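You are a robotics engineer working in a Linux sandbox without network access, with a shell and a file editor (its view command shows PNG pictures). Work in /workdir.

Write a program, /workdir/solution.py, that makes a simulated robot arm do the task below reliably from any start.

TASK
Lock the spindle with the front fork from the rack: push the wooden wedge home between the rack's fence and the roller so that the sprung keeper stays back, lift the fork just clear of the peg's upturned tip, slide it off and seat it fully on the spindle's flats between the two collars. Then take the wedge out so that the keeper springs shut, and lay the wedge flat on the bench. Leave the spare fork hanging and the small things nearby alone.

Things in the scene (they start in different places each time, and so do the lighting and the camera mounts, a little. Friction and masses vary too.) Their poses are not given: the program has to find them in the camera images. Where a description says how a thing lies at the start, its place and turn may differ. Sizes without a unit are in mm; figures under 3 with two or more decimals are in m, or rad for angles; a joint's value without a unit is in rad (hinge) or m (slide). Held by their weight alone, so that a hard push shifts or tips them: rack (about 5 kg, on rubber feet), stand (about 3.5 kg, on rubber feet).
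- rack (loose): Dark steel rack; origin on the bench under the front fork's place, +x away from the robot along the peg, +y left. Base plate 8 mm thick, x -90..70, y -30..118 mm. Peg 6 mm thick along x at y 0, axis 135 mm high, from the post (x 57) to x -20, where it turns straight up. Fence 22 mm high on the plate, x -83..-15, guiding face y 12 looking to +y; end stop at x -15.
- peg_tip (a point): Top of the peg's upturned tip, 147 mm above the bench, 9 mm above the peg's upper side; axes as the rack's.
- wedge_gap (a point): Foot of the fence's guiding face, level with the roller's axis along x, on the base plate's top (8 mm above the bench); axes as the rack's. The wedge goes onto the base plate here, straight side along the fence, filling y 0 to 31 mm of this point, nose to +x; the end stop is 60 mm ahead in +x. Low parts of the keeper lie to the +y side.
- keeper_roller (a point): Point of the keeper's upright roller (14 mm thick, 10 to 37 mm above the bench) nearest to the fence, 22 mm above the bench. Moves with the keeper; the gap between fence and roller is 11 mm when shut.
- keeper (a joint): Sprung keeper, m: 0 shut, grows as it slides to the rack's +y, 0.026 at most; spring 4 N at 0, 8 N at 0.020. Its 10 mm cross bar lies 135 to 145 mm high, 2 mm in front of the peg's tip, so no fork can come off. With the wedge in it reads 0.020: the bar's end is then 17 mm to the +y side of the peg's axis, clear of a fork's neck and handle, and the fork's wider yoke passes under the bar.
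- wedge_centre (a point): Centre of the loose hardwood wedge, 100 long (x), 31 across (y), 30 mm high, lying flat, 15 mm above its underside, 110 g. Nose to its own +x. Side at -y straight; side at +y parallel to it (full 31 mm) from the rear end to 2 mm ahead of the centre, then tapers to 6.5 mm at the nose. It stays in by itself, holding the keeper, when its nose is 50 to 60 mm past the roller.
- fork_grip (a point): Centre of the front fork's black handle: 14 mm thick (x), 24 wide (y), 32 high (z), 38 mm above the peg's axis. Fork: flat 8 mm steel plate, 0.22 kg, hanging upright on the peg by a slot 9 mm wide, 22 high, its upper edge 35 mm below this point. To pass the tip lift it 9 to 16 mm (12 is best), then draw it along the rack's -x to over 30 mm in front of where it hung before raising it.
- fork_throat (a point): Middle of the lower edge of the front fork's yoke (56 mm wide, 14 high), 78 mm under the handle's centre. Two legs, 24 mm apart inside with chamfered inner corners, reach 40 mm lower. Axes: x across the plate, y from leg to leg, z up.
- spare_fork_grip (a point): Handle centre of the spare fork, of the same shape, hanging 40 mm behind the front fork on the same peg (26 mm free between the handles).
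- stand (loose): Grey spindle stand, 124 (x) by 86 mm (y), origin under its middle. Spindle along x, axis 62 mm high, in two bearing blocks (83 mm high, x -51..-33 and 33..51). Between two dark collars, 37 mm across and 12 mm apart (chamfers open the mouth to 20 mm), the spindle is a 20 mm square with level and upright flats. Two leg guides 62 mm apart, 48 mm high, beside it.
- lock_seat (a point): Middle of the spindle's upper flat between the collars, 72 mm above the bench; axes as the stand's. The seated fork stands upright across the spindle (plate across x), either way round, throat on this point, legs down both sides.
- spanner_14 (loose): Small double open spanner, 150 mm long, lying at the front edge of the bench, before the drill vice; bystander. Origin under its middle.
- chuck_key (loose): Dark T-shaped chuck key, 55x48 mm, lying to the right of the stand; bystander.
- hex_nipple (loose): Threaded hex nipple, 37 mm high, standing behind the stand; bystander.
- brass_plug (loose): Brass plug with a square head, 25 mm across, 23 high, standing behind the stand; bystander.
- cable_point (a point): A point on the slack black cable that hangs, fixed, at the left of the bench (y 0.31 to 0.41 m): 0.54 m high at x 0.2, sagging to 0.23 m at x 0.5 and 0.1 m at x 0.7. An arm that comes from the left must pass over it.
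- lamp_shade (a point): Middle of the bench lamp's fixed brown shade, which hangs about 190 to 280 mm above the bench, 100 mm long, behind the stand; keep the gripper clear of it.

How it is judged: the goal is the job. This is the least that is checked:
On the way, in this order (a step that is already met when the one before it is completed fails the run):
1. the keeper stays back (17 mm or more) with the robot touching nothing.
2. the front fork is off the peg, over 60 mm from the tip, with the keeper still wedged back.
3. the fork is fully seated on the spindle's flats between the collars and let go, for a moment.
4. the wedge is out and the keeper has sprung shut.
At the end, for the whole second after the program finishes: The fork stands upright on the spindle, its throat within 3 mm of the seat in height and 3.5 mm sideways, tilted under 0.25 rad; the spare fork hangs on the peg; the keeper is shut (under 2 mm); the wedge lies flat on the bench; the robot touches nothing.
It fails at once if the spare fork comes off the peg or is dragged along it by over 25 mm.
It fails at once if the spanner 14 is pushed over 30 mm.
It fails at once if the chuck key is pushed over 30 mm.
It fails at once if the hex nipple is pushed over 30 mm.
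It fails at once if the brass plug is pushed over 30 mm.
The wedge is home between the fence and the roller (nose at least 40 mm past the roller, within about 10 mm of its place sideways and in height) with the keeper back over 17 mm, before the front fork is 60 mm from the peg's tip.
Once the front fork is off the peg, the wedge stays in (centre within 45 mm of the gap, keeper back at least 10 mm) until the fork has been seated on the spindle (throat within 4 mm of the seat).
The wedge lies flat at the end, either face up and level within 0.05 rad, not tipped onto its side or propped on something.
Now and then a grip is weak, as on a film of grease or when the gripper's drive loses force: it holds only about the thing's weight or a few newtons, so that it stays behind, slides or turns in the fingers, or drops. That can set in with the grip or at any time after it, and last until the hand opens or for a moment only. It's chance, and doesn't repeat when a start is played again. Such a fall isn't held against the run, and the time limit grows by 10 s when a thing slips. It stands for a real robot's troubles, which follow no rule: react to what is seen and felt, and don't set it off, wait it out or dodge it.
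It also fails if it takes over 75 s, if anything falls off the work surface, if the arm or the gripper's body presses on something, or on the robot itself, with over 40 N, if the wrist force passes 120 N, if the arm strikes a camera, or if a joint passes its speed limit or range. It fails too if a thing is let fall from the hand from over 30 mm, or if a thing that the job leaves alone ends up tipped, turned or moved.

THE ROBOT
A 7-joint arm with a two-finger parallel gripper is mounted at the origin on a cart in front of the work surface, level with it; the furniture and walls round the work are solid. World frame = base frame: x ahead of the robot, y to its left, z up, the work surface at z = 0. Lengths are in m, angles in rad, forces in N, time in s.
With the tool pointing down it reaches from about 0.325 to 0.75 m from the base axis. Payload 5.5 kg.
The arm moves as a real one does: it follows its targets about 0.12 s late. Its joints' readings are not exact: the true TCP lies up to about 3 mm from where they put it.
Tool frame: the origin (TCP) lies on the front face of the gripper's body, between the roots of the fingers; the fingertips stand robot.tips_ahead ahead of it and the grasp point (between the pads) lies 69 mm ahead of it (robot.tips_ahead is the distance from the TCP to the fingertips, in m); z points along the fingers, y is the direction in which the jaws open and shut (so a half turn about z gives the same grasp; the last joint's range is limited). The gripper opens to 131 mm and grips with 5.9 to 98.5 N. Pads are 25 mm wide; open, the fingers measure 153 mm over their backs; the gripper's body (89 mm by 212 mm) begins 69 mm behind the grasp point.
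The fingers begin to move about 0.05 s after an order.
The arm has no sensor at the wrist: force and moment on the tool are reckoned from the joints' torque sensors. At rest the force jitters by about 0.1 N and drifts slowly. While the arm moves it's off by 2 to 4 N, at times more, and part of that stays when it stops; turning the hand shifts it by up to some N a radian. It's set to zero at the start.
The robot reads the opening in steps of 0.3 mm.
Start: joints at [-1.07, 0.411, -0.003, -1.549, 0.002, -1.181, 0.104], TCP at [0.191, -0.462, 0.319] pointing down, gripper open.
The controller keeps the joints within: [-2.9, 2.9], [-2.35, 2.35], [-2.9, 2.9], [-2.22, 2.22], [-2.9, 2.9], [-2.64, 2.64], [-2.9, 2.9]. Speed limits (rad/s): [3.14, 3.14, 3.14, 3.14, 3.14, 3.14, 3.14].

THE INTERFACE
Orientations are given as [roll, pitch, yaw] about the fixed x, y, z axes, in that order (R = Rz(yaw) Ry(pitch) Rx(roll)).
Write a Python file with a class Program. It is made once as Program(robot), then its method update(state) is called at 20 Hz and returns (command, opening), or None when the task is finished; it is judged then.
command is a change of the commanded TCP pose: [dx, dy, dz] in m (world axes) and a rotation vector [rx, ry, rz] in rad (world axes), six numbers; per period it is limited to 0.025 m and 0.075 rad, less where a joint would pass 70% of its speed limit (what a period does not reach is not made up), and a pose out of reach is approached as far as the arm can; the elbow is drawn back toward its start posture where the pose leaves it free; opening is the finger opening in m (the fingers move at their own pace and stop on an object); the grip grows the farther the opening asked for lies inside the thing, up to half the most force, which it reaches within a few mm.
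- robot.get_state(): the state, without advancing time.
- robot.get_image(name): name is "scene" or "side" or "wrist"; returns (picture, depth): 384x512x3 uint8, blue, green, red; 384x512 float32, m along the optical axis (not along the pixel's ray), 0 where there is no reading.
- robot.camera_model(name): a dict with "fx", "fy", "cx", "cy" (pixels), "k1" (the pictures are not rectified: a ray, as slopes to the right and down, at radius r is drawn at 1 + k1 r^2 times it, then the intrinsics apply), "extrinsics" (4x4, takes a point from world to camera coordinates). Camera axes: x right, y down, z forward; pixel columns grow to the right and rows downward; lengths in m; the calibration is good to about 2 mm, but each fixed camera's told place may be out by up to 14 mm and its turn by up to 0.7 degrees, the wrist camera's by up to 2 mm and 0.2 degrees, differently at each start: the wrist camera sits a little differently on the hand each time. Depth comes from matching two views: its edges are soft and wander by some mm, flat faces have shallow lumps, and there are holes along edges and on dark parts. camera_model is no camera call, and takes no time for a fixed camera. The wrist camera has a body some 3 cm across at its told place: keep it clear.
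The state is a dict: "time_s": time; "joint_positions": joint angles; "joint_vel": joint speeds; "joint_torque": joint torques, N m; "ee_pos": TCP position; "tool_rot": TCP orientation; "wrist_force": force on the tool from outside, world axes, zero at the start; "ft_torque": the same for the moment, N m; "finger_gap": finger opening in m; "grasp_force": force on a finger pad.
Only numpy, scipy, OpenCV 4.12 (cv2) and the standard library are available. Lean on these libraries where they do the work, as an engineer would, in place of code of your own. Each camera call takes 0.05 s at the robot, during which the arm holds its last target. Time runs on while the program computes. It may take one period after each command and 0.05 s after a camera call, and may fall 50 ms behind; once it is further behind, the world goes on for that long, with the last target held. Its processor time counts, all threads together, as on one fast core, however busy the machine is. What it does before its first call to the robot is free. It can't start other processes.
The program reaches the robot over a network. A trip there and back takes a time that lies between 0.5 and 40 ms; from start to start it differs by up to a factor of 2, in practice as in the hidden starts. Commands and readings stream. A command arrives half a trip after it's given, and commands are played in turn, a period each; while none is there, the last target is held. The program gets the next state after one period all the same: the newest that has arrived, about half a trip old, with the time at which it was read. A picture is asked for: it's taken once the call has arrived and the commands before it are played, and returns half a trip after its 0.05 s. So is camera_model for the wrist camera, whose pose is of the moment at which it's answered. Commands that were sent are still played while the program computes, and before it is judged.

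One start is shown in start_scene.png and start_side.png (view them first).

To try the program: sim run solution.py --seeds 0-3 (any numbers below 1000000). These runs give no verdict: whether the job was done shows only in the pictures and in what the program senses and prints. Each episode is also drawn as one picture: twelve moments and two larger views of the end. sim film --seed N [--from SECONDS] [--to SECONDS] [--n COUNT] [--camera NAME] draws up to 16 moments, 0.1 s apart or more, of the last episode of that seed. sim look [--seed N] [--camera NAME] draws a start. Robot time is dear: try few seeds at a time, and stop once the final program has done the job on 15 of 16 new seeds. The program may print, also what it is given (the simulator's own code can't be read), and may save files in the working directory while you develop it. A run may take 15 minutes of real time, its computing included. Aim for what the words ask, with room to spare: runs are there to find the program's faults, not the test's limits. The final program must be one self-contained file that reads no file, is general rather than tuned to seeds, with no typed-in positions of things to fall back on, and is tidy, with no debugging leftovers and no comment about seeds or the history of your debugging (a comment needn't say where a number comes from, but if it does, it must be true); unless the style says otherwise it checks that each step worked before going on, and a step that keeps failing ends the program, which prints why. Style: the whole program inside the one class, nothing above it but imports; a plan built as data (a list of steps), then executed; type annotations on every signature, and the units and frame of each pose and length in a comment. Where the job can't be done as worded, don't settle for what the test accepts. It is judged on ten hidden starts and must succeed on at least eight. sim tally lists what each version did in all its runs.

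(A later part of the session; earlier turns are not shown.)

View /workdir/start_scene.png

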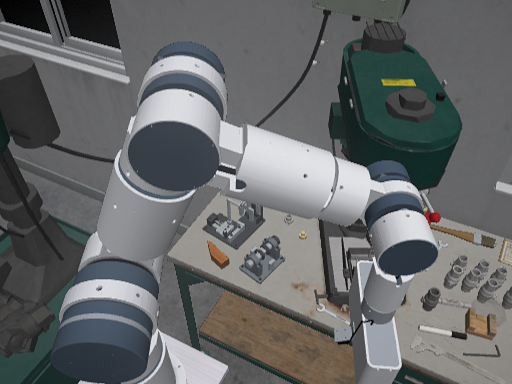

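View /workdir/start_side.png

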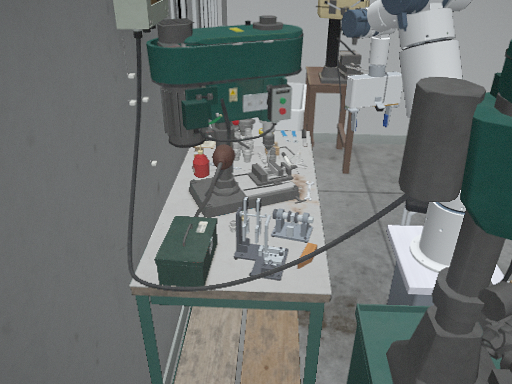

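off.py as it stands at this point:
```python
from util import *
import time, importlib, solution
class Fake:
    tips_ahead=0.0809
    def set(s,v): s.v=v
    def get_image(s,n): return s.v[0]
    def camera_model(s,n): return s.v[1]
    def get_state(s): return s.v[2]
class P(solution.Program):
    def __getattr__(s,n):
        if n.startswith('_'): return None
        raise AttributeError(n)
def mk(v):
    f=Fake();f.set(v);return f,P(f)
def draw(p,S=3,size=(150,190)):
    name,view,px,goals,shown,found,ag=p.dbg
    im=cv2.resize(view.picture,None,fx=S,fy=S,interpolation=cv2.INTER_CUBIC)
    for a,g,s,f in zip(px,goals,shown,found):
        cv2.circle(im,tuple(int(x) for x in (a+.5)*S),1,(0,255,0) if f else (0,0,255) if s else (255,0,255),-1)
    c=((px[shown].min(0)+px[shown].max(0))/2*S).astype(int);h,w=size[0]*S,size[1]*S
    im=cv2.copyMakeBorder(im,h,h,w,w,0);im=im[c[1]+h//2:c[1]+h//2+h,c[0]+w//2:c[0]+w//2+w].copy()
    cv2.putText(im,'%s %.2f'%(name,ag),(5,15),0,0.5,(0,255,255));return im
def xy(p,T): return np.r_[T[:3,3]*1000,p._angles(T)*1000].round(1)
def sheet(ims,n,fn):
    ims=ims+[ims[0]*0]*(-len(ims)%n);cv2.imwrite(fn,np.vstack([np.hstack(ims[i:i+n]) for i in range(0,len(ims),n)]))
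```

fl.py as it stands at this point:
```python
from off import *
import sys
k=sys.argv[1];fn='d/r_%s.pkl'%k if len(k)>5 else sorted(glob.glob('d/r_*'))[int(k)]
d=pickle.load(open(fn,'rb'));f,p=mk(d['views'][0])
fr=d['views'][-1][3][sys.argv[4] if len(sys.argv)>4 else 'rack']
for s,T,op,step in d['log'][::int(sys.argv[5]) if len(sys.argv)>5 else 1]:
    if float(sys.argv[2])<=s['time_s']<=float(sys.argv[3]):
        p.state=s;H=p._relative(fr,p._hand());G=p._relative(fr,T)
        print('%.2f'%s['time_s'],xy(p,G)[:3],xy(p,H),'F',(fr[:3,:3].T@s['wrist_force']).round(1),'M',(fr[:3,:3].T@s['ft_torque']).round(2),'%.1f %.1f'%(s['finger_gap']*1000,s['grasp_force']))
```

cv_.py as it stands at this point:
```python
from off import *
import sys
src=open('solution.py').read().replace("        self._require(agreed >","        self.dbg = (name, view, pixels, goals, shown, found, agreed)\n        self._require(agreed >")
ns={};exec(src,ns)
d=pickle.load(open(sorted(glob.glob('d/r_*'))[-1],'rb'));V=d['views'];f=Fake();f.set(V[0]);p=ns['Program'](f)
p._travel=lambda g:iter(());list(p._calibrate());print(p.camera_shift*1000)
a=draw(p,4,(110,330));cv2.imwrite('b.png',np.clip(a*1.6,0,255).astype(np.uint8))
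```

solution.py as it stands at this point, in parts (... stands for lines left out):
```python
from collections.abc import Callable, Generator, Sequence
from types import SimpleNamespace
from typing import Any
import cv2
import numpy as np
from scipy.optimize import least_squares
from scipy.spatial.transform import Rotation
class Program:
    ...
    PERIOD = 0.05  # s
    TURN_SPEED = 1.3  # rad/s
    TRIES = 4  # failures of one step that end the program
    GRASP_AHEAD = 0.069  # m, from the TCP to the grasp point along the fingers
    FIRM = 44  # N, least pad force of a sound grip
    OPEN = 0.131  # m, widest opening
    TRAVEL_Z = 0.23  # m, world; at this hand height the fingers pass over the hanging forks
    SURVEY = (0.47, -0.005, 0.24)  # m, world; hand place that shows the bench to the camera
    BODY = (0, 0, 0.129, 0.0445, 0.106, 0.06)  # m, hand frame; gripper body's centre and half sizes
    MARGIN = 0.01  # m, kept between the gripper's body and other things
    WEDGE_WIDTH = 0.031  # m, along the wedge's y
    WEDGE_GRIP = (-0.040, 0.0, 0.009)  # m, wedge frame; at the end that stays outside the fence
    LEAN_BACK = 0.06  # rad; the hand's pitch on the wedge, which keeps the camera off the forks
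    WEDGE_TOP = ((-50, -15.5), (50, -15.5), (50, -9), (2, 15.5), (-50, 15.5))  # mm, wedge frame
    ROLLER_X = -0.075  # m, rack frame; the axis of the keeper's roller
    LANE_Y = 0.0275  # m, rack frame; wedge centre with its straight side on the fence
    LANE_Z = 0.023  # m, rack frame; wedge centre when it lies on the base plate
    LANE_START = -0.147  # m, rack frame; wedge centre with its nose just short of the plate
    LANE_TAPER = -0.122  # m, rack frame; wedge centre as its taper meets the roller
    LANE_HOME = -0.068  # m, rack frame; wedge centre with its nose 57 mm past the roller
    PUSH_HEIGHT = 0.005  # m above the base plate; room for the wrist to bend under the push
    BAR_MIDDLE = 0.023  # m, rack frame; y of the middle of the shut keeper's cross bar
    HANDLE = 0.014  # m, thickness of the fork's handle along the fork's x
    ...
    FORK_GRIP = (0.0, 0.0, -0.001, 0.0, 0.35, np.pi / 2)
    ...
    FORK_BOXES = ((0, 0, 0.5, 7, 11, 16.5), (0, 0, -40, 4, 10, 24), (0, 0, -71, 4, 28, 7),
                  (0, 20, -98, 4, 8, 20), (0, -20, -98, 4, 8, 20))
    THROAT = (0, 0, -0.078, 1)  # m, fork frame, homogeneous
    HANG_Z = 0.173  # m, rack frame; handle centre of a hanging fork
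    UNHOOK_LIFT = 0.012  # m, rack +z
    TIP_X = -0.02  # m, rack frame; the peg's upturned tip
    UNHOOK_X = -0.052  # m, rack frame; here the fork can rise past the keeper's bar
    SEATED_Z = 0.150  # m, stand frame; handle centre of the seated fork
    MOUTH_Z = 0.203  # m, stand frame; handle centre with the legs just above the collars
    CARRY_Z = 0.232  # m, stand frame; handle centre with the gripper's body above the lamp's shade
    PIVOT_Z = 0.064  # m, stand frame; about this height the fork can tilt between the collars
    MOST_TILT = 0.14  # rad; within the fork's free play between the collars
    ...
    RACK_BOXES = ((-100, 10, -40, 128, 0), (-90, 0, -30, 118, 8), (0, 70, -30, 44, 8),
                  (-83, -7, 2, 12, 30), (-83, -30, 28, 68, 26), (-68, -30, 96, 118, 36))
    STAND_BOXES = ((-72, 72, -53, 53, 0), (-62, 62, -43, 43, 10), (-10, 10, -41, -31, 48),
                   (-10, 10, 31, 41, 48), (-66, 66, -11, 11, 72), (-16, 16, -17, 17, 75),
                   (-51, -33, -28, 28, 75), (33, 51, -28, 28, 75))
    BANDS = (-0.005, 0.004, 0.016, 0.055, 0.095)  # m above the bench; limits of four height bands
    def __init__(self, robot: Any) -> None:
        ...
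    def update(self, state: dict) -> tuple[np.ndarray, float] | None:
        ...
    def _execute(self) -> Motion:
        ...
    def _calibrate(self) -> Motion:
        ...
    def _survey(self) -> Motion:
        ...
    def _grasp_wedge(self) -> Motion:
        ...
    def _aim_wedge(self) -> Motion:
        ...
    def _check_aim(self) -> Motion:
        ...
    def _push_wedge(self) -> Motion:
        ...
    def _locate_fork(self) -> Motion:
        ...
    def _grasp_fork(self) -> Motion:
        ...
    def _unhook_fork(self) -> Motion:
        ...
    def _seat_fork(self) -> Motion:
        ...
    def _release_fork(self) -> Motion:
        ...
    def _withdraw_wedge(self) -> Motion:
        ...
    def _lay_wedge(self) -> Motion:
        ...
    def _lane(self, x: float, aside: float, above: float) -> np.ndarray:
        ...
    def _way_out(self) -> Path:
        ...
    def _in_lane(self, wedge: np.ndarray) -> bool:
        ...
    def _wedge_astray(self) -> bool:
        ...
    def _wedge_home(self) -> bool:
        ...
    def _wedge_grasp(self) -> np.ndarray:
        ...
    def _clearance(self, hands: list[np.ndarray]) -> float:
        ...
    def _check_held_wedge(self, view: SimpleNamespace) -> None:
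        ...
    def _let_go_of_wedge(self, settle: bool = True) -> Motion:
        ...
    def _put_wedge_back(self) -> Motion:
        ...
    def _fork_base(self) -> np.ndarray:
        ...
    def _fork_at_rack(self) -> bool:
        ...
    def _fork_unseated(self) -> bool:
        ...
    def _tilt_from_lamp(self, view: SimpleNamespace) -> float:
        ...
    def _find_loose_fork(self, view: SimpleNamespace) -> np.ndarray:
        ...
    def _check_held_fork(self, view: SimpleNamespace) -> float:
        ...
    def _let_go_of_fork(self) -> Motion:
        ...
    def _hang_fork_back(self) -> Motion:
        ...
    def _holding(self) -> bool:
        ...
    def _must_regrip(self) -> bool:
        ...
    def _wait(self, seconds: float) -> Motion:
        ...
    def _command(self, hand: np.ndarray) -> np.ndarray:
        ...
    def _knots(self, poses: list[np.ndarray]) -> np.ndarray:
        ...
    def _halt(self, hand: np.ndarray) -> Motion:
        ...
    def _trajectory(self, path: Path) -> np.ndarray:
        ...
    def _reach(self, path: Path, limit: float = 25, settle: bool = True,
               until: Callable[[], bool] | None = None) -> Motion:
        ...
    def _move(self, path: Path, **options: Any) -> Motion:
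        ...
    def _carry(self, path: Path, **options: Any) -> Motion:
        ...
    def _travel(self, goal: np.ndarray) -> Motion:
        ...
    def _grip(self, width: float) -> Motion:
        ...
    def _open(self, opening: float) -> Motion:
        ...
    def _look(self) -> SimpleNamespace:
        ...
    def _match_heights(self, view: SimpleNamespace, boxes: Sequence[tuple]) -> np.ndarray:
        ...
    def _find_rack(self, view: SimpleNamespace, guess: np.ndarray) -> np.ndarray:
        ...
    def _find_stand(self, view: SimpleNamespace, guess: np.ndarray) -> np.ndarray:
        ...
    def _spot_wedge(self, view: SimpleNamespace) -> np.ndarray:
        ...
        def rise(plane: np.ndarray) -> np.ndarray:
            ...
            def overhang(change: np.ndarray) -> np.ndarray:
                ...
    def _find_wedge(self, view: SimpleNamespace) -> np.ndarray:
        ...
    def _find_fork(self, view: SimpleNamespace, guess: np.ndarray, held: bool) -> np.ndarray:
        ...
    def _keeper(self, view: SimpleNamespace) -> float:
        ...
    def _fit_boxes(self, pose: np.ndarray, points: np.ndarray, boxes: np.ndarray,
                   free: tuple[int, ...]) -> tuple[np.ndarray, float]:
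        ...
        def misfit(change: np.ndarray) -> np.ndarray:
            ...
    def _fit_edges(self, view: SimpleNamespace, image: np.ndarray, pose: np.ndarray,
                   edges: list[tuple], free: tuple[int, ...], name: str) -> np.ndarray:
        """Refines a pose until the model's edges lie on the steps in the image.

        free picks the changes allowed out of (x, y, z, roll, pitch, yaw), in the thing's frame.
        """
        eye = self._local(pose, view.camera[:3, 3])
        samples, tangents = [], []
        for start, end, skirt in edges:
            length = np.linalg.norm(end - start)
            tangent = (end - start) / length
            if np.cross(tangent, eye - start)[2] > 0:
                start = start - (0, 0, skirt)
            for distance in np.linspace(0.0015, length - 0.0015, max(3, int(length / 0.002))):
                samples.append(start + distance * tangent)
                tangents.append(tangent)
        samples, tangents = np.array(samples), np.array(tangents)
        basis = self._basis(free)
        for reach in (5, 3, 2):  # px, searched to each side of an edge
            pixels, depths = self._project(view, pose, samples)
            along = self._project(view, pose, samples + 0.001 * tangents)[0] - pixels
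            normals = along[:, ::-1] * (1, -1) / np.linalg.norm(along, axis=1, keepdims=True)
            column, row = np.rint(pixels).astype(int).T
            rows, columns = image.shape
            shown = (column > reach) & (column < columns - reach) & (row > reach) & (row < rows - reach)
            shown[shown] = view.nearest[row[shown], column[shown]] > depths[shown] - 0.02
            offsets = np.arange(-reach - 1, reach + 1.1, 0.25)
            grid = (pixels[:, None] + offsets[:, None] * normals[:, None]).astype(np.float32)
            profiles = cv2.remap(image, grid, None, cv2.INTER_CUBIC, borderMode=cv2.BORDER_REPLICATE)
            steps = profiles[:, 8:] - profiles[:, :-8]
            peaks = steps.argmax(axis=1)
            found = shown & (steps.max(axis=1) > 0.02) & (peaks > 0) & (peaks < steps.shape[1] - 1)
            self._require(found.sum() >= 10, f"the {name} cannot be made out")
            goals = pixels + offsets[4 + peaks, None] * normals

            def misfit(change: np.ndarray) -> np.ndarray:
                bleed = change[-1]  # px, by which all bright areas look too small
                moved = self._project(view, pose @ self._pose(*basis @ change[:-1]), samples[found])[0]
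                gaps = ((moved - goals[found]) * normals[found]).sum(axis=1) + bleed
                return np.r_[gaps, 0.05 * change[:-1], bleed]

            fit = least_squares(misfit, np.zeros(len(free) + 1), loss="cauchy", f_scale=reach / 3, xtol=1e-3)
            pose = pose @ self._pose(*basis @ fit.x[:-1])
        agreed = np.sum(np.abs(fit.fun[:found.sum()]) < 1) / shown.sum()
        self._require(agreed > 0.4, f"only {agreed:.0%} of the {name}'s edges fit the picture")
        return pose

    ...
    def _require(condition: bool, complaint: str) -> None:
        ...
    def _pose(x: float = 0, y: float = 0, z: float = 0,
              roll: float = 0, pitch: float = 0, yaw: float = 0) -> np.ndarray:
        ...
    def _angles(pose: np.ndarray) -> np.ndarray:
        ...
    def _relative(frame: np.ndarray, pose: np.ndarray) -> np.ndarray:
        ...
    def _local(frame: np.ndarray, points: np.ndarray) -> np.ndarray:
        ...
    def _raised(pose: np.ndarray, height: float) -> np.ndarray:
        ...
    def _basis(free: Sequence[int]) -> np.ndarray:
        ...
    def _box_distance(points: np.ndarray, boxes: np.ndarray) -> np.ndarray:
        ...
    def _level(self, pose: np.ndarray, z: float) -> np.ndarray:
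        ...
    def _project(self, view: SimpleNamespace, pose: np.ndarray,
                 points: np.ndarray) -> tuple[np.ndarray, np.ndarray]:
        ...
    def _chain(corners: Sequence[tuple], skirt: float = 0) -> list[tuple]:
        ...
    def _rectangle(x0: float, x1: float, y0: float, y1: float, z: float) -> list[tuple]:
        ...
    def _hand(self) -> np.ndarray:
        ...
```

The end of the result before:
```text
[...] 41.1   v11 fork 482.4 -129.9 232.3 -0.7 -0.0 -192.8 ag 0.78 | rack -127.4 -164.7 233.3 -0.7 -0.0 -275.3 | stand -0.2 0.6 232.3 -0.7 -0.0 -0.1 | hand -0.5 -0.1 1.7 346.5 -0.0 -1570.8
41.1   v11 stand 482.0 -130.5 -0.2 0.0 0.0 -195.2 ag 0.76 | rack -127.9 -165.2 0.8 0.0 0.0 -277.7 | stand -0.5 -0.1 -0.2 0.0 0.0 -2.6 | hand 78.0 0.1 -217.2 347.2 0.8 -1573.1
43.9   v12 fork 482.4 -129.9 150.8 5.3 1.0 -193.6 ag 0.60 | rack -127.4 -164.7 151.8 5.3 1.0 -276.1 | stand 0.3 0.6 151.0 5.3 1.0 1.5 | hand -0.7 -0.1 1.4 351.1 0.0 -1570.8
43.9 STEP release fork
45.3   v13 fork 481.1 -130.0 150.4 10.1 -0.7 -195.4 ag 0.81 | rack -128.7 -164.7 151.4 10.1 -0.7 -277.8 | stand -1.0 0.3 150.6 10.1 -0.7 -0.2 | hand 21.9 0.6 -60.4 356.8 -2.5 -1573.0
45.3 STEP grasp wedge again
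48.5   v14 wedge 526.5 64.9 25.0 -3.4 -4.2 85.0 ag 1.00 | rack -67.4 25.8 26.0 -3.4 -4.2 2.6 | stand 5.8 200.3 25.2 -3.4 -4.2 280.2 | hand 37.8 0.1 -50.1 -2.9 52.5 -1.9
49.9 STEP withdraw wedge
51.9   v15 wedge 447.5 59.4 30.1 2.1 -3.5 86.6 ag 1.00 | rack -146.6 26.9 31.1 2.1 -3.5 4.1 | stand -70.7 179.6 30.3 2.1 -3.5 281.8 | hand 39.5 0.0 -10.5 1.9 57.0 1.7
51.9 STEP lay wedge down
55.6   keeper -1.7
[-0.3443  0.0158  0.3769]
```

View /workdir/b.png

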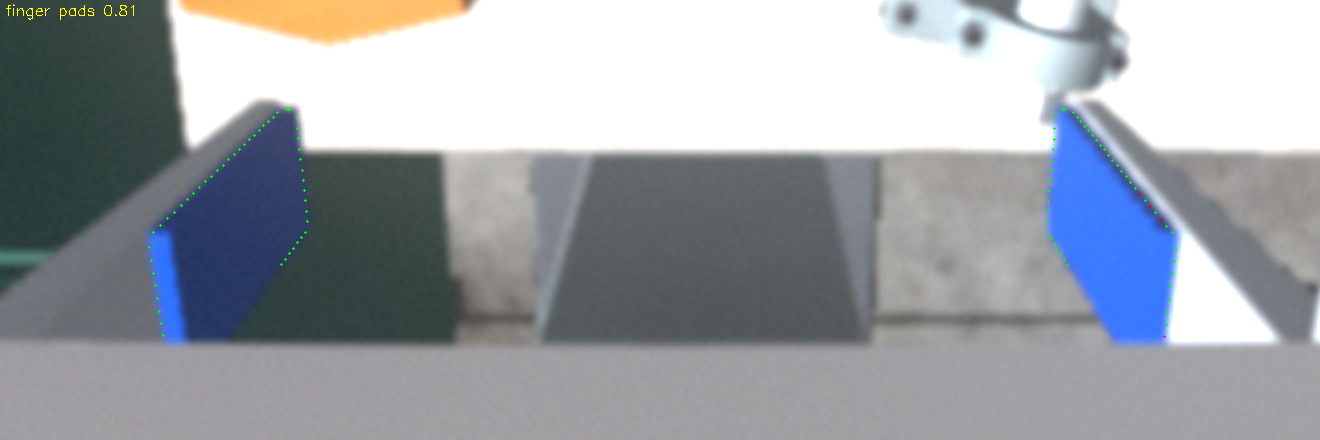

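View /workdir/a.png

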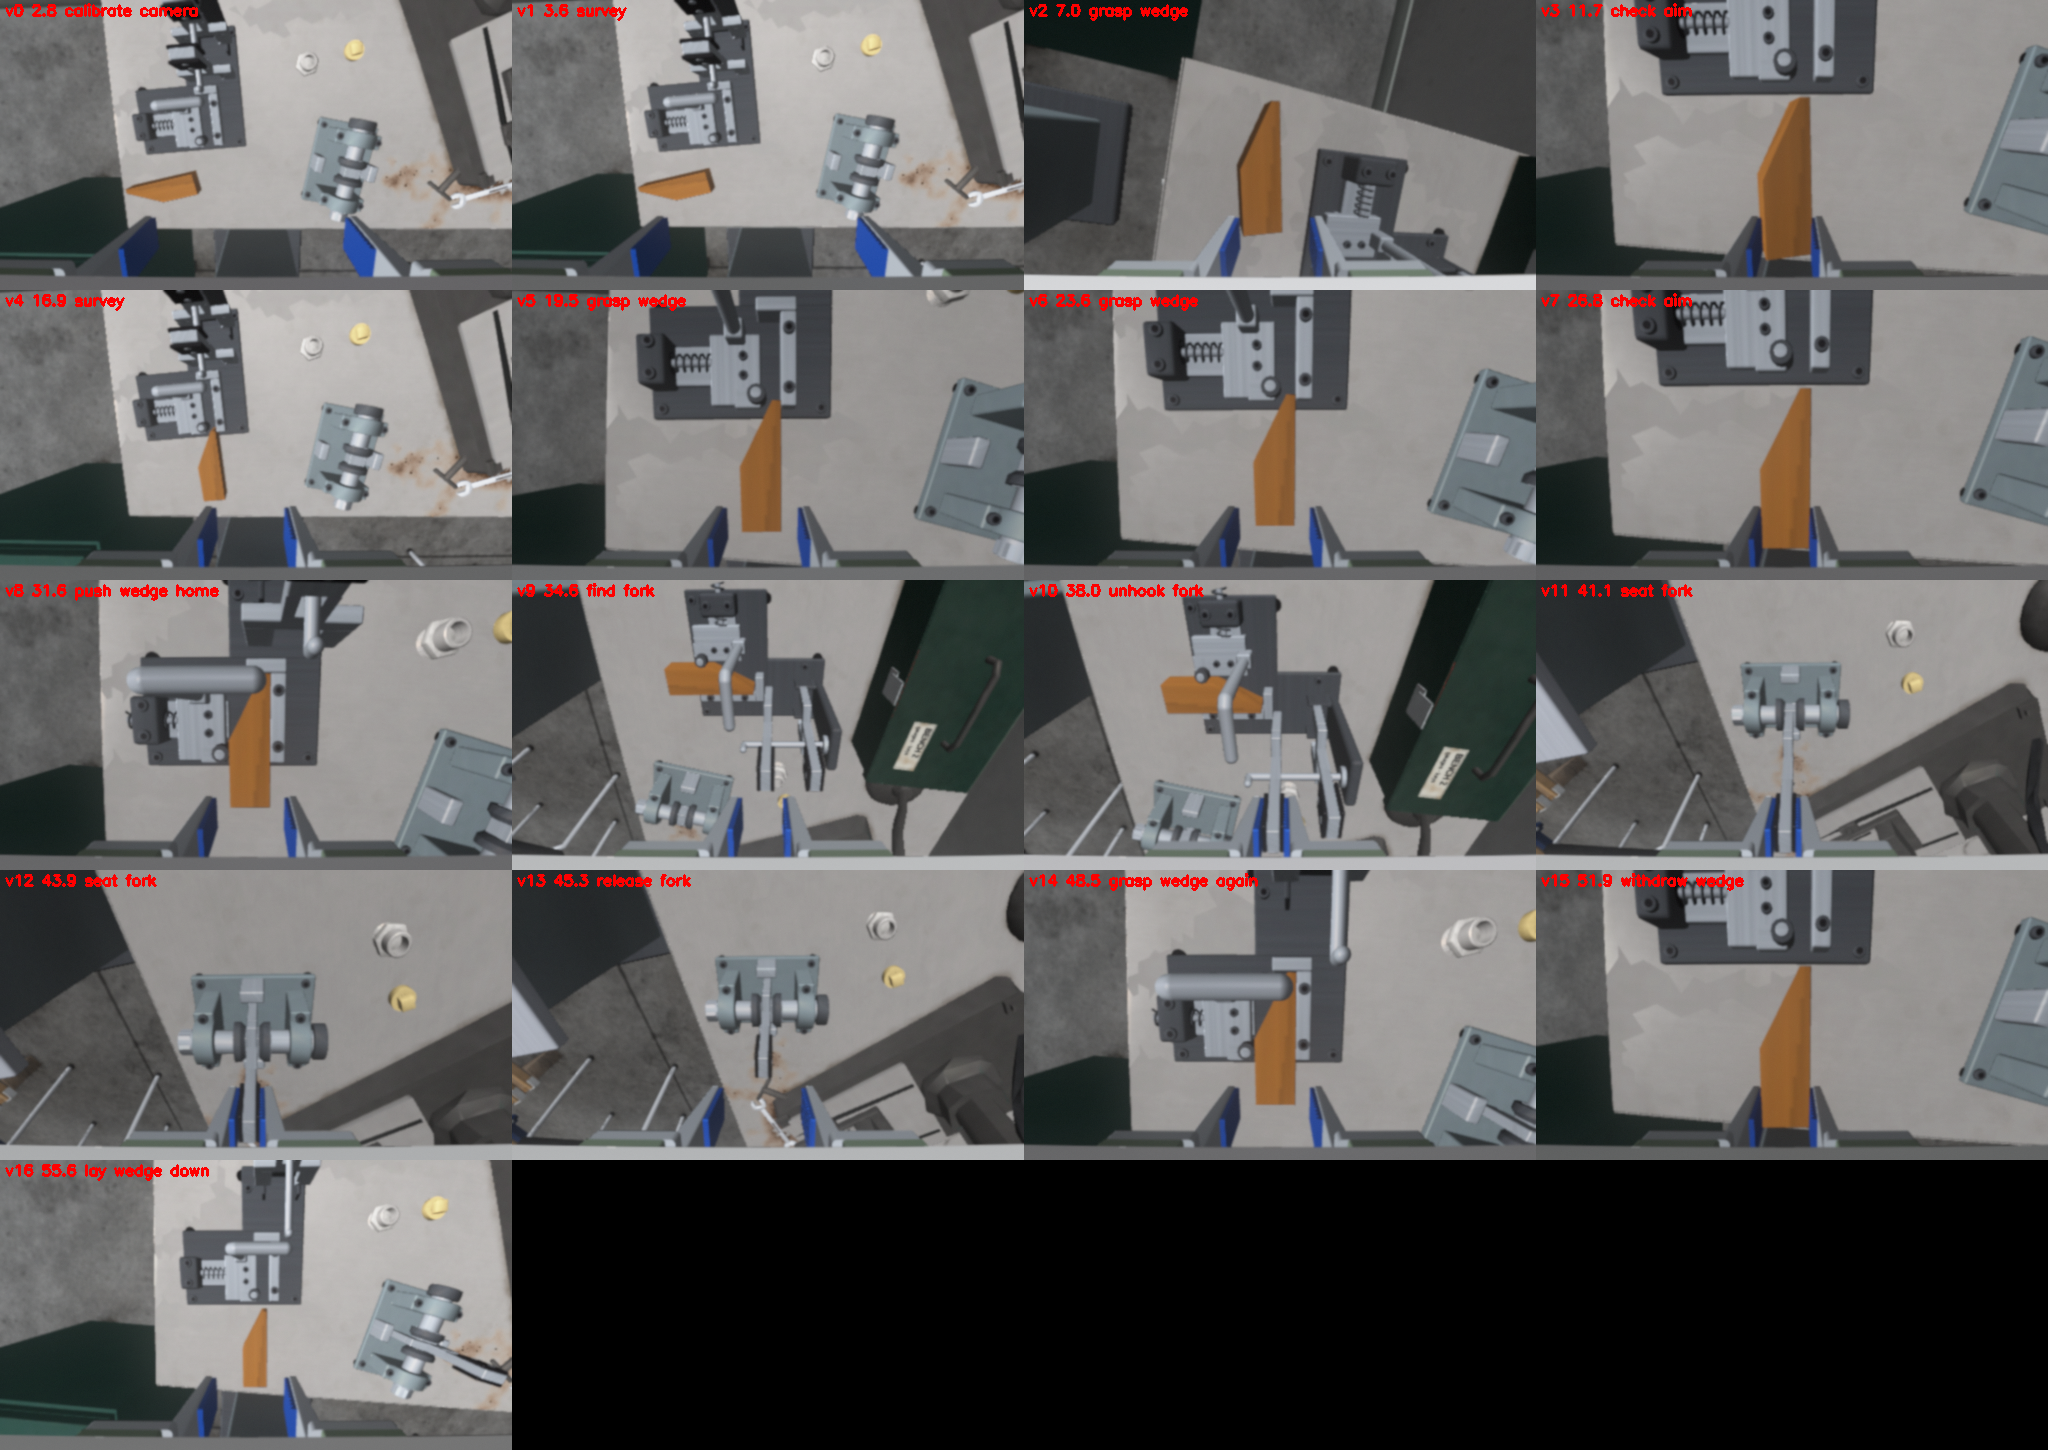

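```bash
cd /workdir && cat > st.py <<'EOF'
from off import *
import sys
src=open('solution.py').read().replace("        self._require(agreed >","        self.dbg = (name, view, pixels, goals, shown, found, agreed)\n        self._require(agreed >")
ns={};exec(src,ns);ims=[]
d=pickle.load(open('d/r_1799226469459.pkl','rb'));V=d['views'];f=Fake();f.set(V[0]);p=ns['Program'](f);rng=np.random.default_rng(0)
for i,kind in((3,'rack'),(7,'rack'),(11,'stand'),(10,'fork'),(11,'fork'),(12,'fork')):
    X=V[i];p.camera_shift=X[3]['shift'];n=[n for n in d['notes'] if ' v%d %s'%(i,kind) in n][0];T=p._pose(*np.array(n.split()[3:9],float)/1000);out=[]
    for k in range(25):
        im=np.clip(X[0][0]+rng.normal(0,1.5,X[0][0].shape),0,255).astype(np.uint8) if k<24 else X[0][0]
        f.set(((im,X[0][1]),)+tuple(X[1:]));v=p._look()
        u=rng.uniform(-1,1,6)*([0,.001,.001,.01,0,0] if kind=='fork' else [.002,.002,0,0,0,.008])*(k<24)
        try:
            E=p._find_fork(v,T@p._pose(*u),True) if kind=='fork' else getattr(p,'_find_'+kind)(v,T@p._pose(*u))
            pt={'fork':(0,0,-.118,1),'rack':(-.083,.012,0,1),'stand':(0,0,.07,1)}[kind]
            out.append((p._relative(T,E)@pt-pt)[:3]*1000)
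        except RuntimeError as e: print(e)
    out=np.array(out);print(i,kind,'min',out.min(0).round(1),'max',out.max(0).round(1));ims.append(np.clip(draw(p,4,(140,140))*1.4,0,255).astype(np.uint8))
sheet(ims,3,'a.png')
EOF
python3 st.py; python3 fl.py -1 26.8 28.8 rack 2 | cut -c1-140;  python3 fl.py -1 41.1 43.9 stand 3 | cut -c1-140
```

View /workdir/a.png

View /workdir/pics/film_92_600.png

```text
3 rack min [-0.  -0.1  0. ] max [ 0. -0.  0.]
7 rack min [-0. -0. -0.] max [ 0.1  0.  -0. ]
11 stand min [-0.  -4.9 -0. ] max [ 0.3  0.5 -0. ]
10 fork min [-0.1 -0.3 -0. ] max [-0.   0.1 -0. ]
11 fork min [-0.1 -0.1 -0.2] max [-0.   0.2 -0.1]
12 fork min [-0.1 -0.2 -0. ] max [-0.   0.4  0.1]
26.90 [-185.4   27.1   38.2] [-185.9   27.    38.3   -0.   -61.    -3.3] F [ 2.8 -1.6 -0.1] M [0.31 0.77 0.2 ] 30.7 49.2
27.00 [-183.9   27.    38.2] [-185.6   27.1   38.3    0.1  -60.9   -2.8] F [ 2.3 -1.1 -0.5] M [0.21 0.68 0.16] 30.7 49.2
27.10 [-180.9   26.9   38.2] [-185.    27.1   38.3    0.1  -59.8   -1.8] F [ 2.2 -1.3  0.3] M [0.2  0.73 0.16] 30.7 49.2
27.20 [-177.    26.9   38.2] [-182.8   27.    38.3    0.2  -59.2   -0.2] F [ 1.1 -0.1 -0.5] M [-0.04  0.45  0.08] 30.7 49.2
27.30 [-173.    26.9   38.2] [-179.4   26.9   38.3    0.2  -58.8    1.6] F [ 0.5  1.2 -0.7] M [-0.27  0.29  0.02] 30.7 49.2
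27.40 [-169.1   26.9   38.2] [-175.5   26.9   38.2    0.1  -58.6    2.8] F [ 0.8 -0.5 -1.1] M [0.11 0.32 0.05] 30.7 49.2
27.50 [-165.5   26.9   38.2] [-171.6   26.9   38.2    0.1  -58.4    2.7] F [-0.7 -0.9 -1.1] M [ 0.19  0.01 -0.02] 30.7 49.2
27.60 [-163.1   26.9   38.2] [-167.8   26.9   38.2    0.1  -58.5    2.6] F [ 0.6 -2.1 -1.5] M [0.44 0.24 0.06] 30.7 49.2
27.70 [-162.2   26.9   38.2] [-164.6   26.9   38.2    0.1  -58.6    2.5] F [ 0.7 -0.5 -1. ] M [0.11 0.24 0.04] 30.7 49.2
27.80 [-162.1   26.9   38.2] [-162.9   26.9   38.1    0.1  -58.5    2.4] F [ 0.7 -1.1 -1.3] M [0.24 0.23 0.05] 30.7 49.2
27.90 [-161.8   26.9   38.2] [-162.3   26.9   38.2    0.1  -58.4    2.4] F [ 0.5 -0.9 -1.5] M [0.24 0.27 0.05] 30.7 49.2
28.00 [-160.4   26.9   38.2] [-162.2   27.    38.2    0.   -58.1    2.5] F [ 0.6 -0.8 -1.3] M [0.17 0.31 0.06] 30.7 49.2
28.10 [-157.3   26.8   38.2] [-161.4   27.    38.4    0.2  -58.5    2.5] F [-0.5 -1.  -0.5] M [0.18 0.14 0.01] 30.7 49.2
28.20 [-153.1   26.7   38.2] [-159.6   26.9   38.4    0.1  -57.9    1.9] F [-1.7 -1.6 -0.4] M [-0.1   0.34 -0.1 ] 30.7 49.2
28.30 [-148.6   26.6   38.2] [-157.5   26.1   38.    -0.5  -55.     0.5] F [-4.8 -2.8 -0.7] M [-0.42  1.1  -0.26] 30.7 49.3
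28.40 [-144.1   26.5   38.2] [-155.3   26.    37.4   -0.5  -50.7    0.4] F [-8.8 -2.   0.3] M [-0.22  1.82 -0.18] 30.7 49.2
28.50 [-139.6   26.4   38.2] [-151.5   26.    37.1   -0.4  -49.3    1. ] F [-7.6 -1.1 -0.7] M [-0.22  2.54 -0.01] 30.7 49.2
28.60 [-135.1   26.2   38.2] [-147.6   25.9   36.9   -0.5  -48.     1.4] F [-10.6  -2.3  -0. ] M [ 0.22  2.38 -0.04] 30.7 49.2
28.70 [-130.6   26.1   38.2] [-143.7   25.9   36.7   -0.4  -46.8    1.8] F [-9.8 -1.2 -0.8] M [0.22 2.94 0.09] 30.7 49.2
28.80 [-126.1   26.    38.2] [-139.7   25.9   36.6   -0.3  -45.7    2. ] F [-11.2  -0.8  -0.5] M [0.33 3.08 0.11] 30.7 49.2
41.34 [  0.2   0.1 228.4] [  -0.3   -0.2  230.8    0.3  347.2 1571.8] F [ 2.4  1.8 -2.6] M [ 0.23  0.61 -0.08] 13.7 49.2
41.49 [  0.1   0.1 221.6] [  -0.2   -0.6  229.5   -1.5  345.9 1569.6] F [ 2.   1.7 -1.4] M [ 0.19  0.47 -0.03] 13.7 49.2
41.64 [  0.    0.  212.6] [   0.9    0.3  225.4   -7.   343.9 1569.1] F [3.6 1.6 0.4] M [ 0.37  0.58 -0.13] 13.7 49.2
41.79 [ -0.1  -0.  204.9] [   0.1    0.2  214.9   -2.5  345.  1570.3] F [ 4.1  1.1 -1.6] M [ 0.46  0.84 -0.22] 13.7 49.2
41.94 [ -0.1  -0.1 201.5] [  -0.2    0.1  206.     0.1  346.  1570.9] F [ 2.9  1.8 -3.1] M [ 0.26  0.64 -0.09] 13.7 49.2
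42.09 [ -0.1  -0.1 201.2] [  -0.3   -0.   202.     0.6  346.3 1570.8] F [ 3.3  1.7 -2.8] M [ 0.26  0.72 -0.13] 13.7 49.2
42.24 [ -0.1  -0.1 201.2] [  -0.     0.   201.5   -0.1  346.2 1570.5] F [ 2.2  2.  -2.6] M [ 0.2   0.47 -0.02] 13.7 49.2
42.39 [ -0.1  -0.1 199.1] [  -0.1   -0.   201.2    0.1  346.3 1570.5] F [ 2.   1.4 -2.3] M [ 0.32  0.47 -0.07] 13.7 49.2
42.54 [ -0.1  -0.1 192.2] [   0.3    0.   199.7   -1.5  345.9 1570.1] F [ 2.4  1.3 -1.5] M [ 0.33  0.48 -0.07] 13.7 49.2
42.69 [ -0.1  -0.1 183.2] [   0.1    0.1  193.1   -0.7  346.  1570.3] F [ 3.5  2.6 -0.4] M [ 0.21  0.67 -0.11] 13.7 49.2
42.84 [ -0.1  -0.1 174.2] [  -0.1    0.1  183.9    0.5  346.2 1571. ] F [ 3.2  2.2 -1.6] M [ 0.23  0.66 -0.1 ] 13.7 49.2
42.99 [ -0.1  -0.1 165.2] [   0.     0.3  174.9    0.5  346.  1571.3] F [ 1.8  1.1 -1. ] M [ 0.5   0.33 -0.05] 13.7 49.2
43.14 [ -0.1  -0.1 156.7] [   0.1    0.5  165.8    0.5  345.6 1571.6] F [ 4.2  2.6 -1.5] M [ 0.18  0.84 -0.15] 13.7 49.2
43.29 [ -0.1  -0.1 151. ] [  -0.     0.8  157.2    1.1  345.3 1572. ] F [ 3.  1. -1.] M [ 0.53  0.57 -0.16] 13.7 49.2
43.44 [ -0.1  -0.1 148.7] [  -0.1    0.9  151.1    1.3  345.1 1572.2] F [ 3.8  1.8 -1.1] M [ 0.41  0.74 -0.17] 13.7 49.2
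43.59 [  0.1   0.8 149.6] [   0.1    0.8  149.5    1.2  345.9 1572.8] F [-0.6  3.5 13.3] M [ 0.36  1.31 -0.36] 13.7 49.2
43.74 [  0.1   0.8 149.6] [   0.1    0.8  149.4    1.1  345.8 1572.8] F [-0.7  3.  12.8] M [ 0.45  1.37 -0.4 ] 13.7 49.2
```

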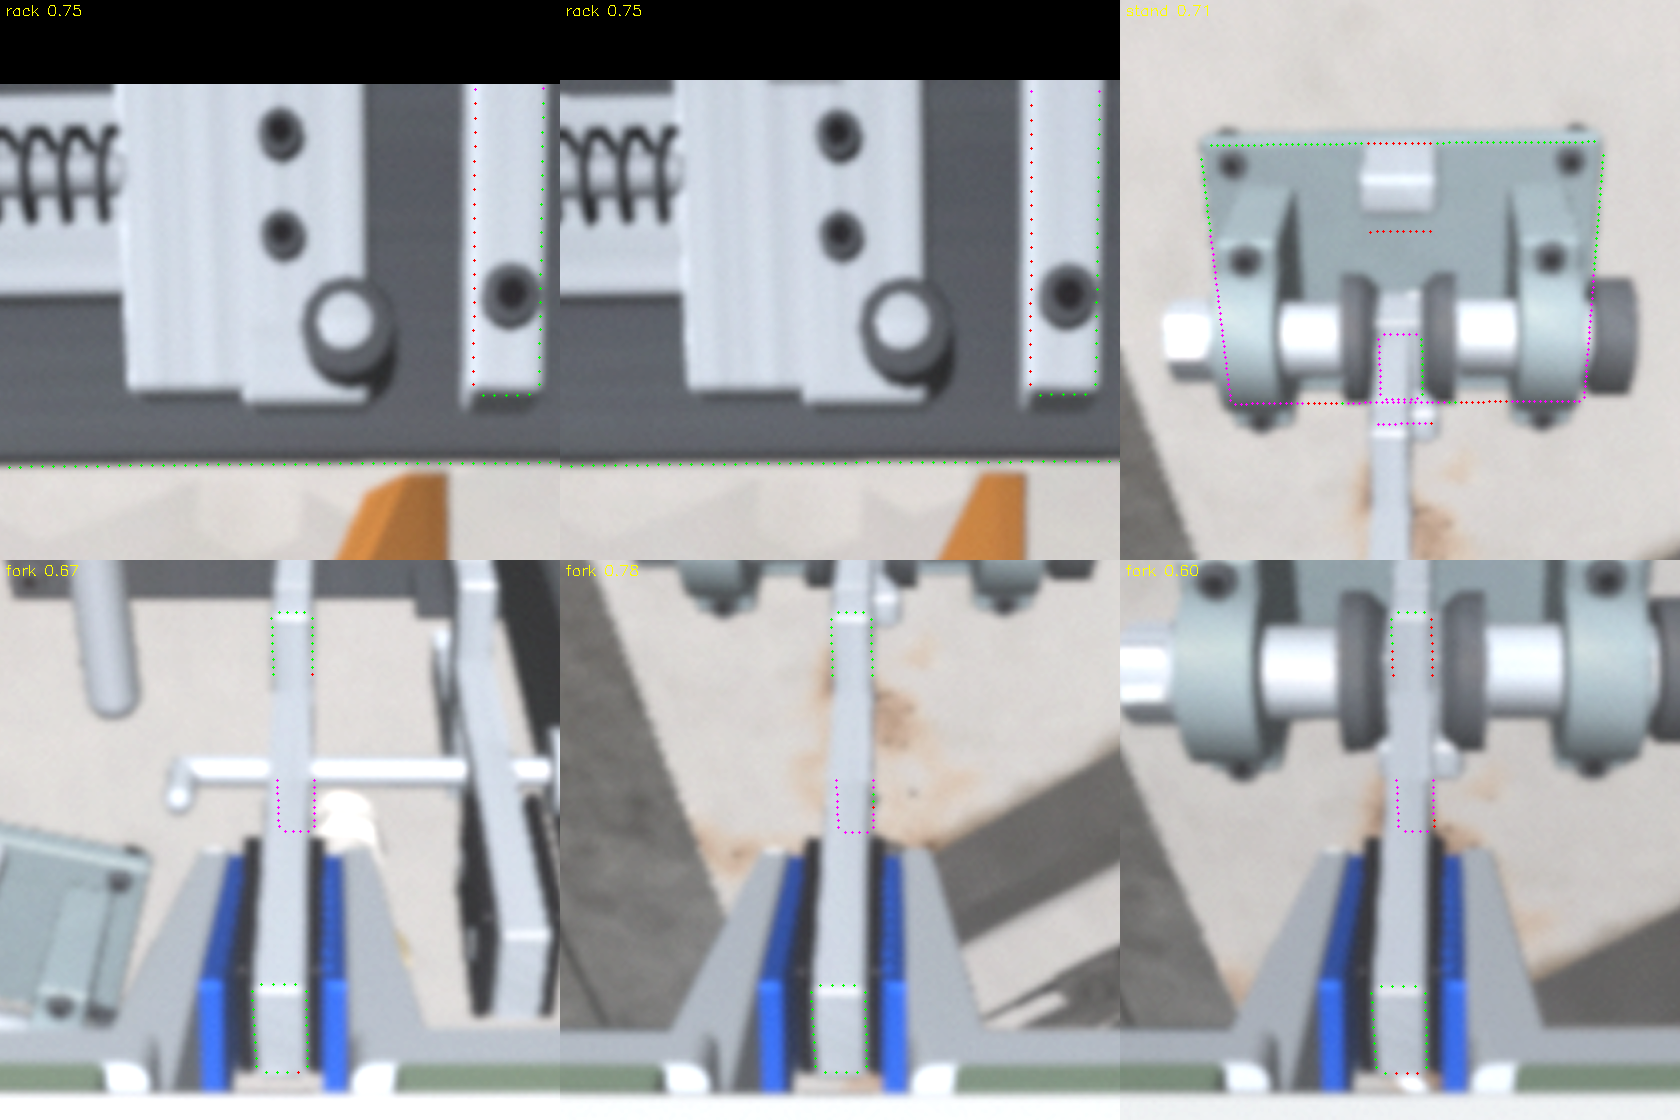

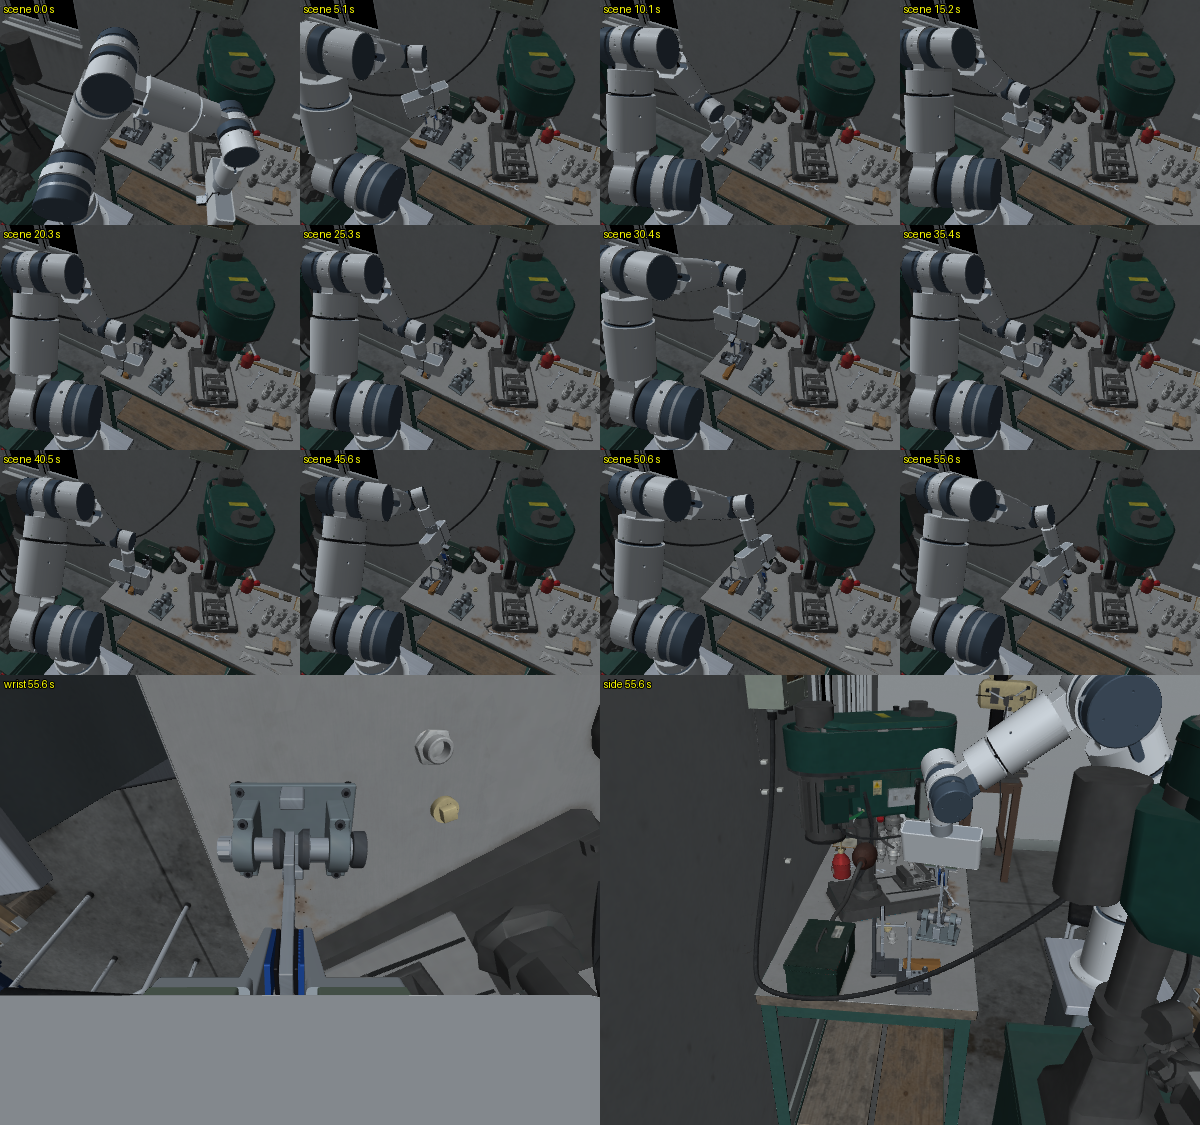

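```bash
cd /workdir && cat > bb.py <<'EOF'
from off import *
from scipy.optimize import least_squares
ims=[];out={}
for fn in sorted(glob.glob('d/r_*'))[2:]:
    d=pickle.load(open(fn,'rb'));V=d['views'];f,p=mk(V[0])
    for n in d['notes']:
        w=n.split()
        if len(w)>3 and w[2]=='stand' and w[1][0]=='v':
            i=int(w[1][1:]);X=V[i];f.set(X);p.camera_shift=V[-1][3]['shift'];v=p._look();T=p._pose(*np.array(w[3:9],float)/1000)
            x,y,z=p._local(T,v.points.reshape(-1,3)).T;ok=(abs(abs(x)-.042)<.005)&(abs(y)<.03)&(z>.05)&(z<.09)
            kind='survey' if X[3]['step']=='survey' else 'lean%.2f'%abs(p._angles(v.hand)[1])
            if len(ims)<12 and kind in('lean0.35','survey') and fn>'d/r_1799224':
                c=np.full((400,500,3),255,np.uint8);S=7000;cv2.circle(c,(250,250),int(.021*S),(0,200,0))
                for a,b in zip(y[ok],z[ok]): cv2.circle(c,(int(250+a*S),int(250-(b-.062)*S)),1,(0,0,0),-1)
                cv2.putText(c,kind,(5,15),0,.5,(0,0,255));ims.append(c)
            ok&=z>.068;r=[]
            for free in(1,2):
                fit=least_squares(lambda q:1000*(np.hypot(y[ok]-q[0]/1000,z[ok]-.062-(q[1]/1000 if free>1 else 0))-.021),np.zeros(free),loss='cauchy');r+=list(fit.x)
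            out.setdefault(kind,[]).append([ok.sum()]+r)
for k,e in out.items(): e=np.array(e);print(k,len(e),'n min',e[:,0].min(),'mean',e[:,1:].mean(0).round(2),'sd',e[:,1:].std(0).round(2),'worst',abs(e[:,1:]).max(0).round(2))
sheet(ims,4,'a.png')
EOF
python3 bb.py
```

View /workdir/a.png

```text
survey 32 n min 379.0 mean [-0.24 -0.14 -0.35] sd [0.31 0.26 0.16] worst [0.75 0.69 0.66]
lean0.15 19 n min 520.0 mean [-0.45 -0.32 -0.3 ] sd [0.35 0.34 0.31] worst [1.16 1.1  0.87]
lean0.16 4 n min 604.0 mean [-0.48 -0.39 -0.21] sd [0.4  0.35 0.41] worst [0.99 0.81 0.73]
lean0.35 6 n min 606.0 mean [-0.19 -0.12 -0.15] sd [0.29 0.26 0.26] worst [0.65 0.39 0.64]
```

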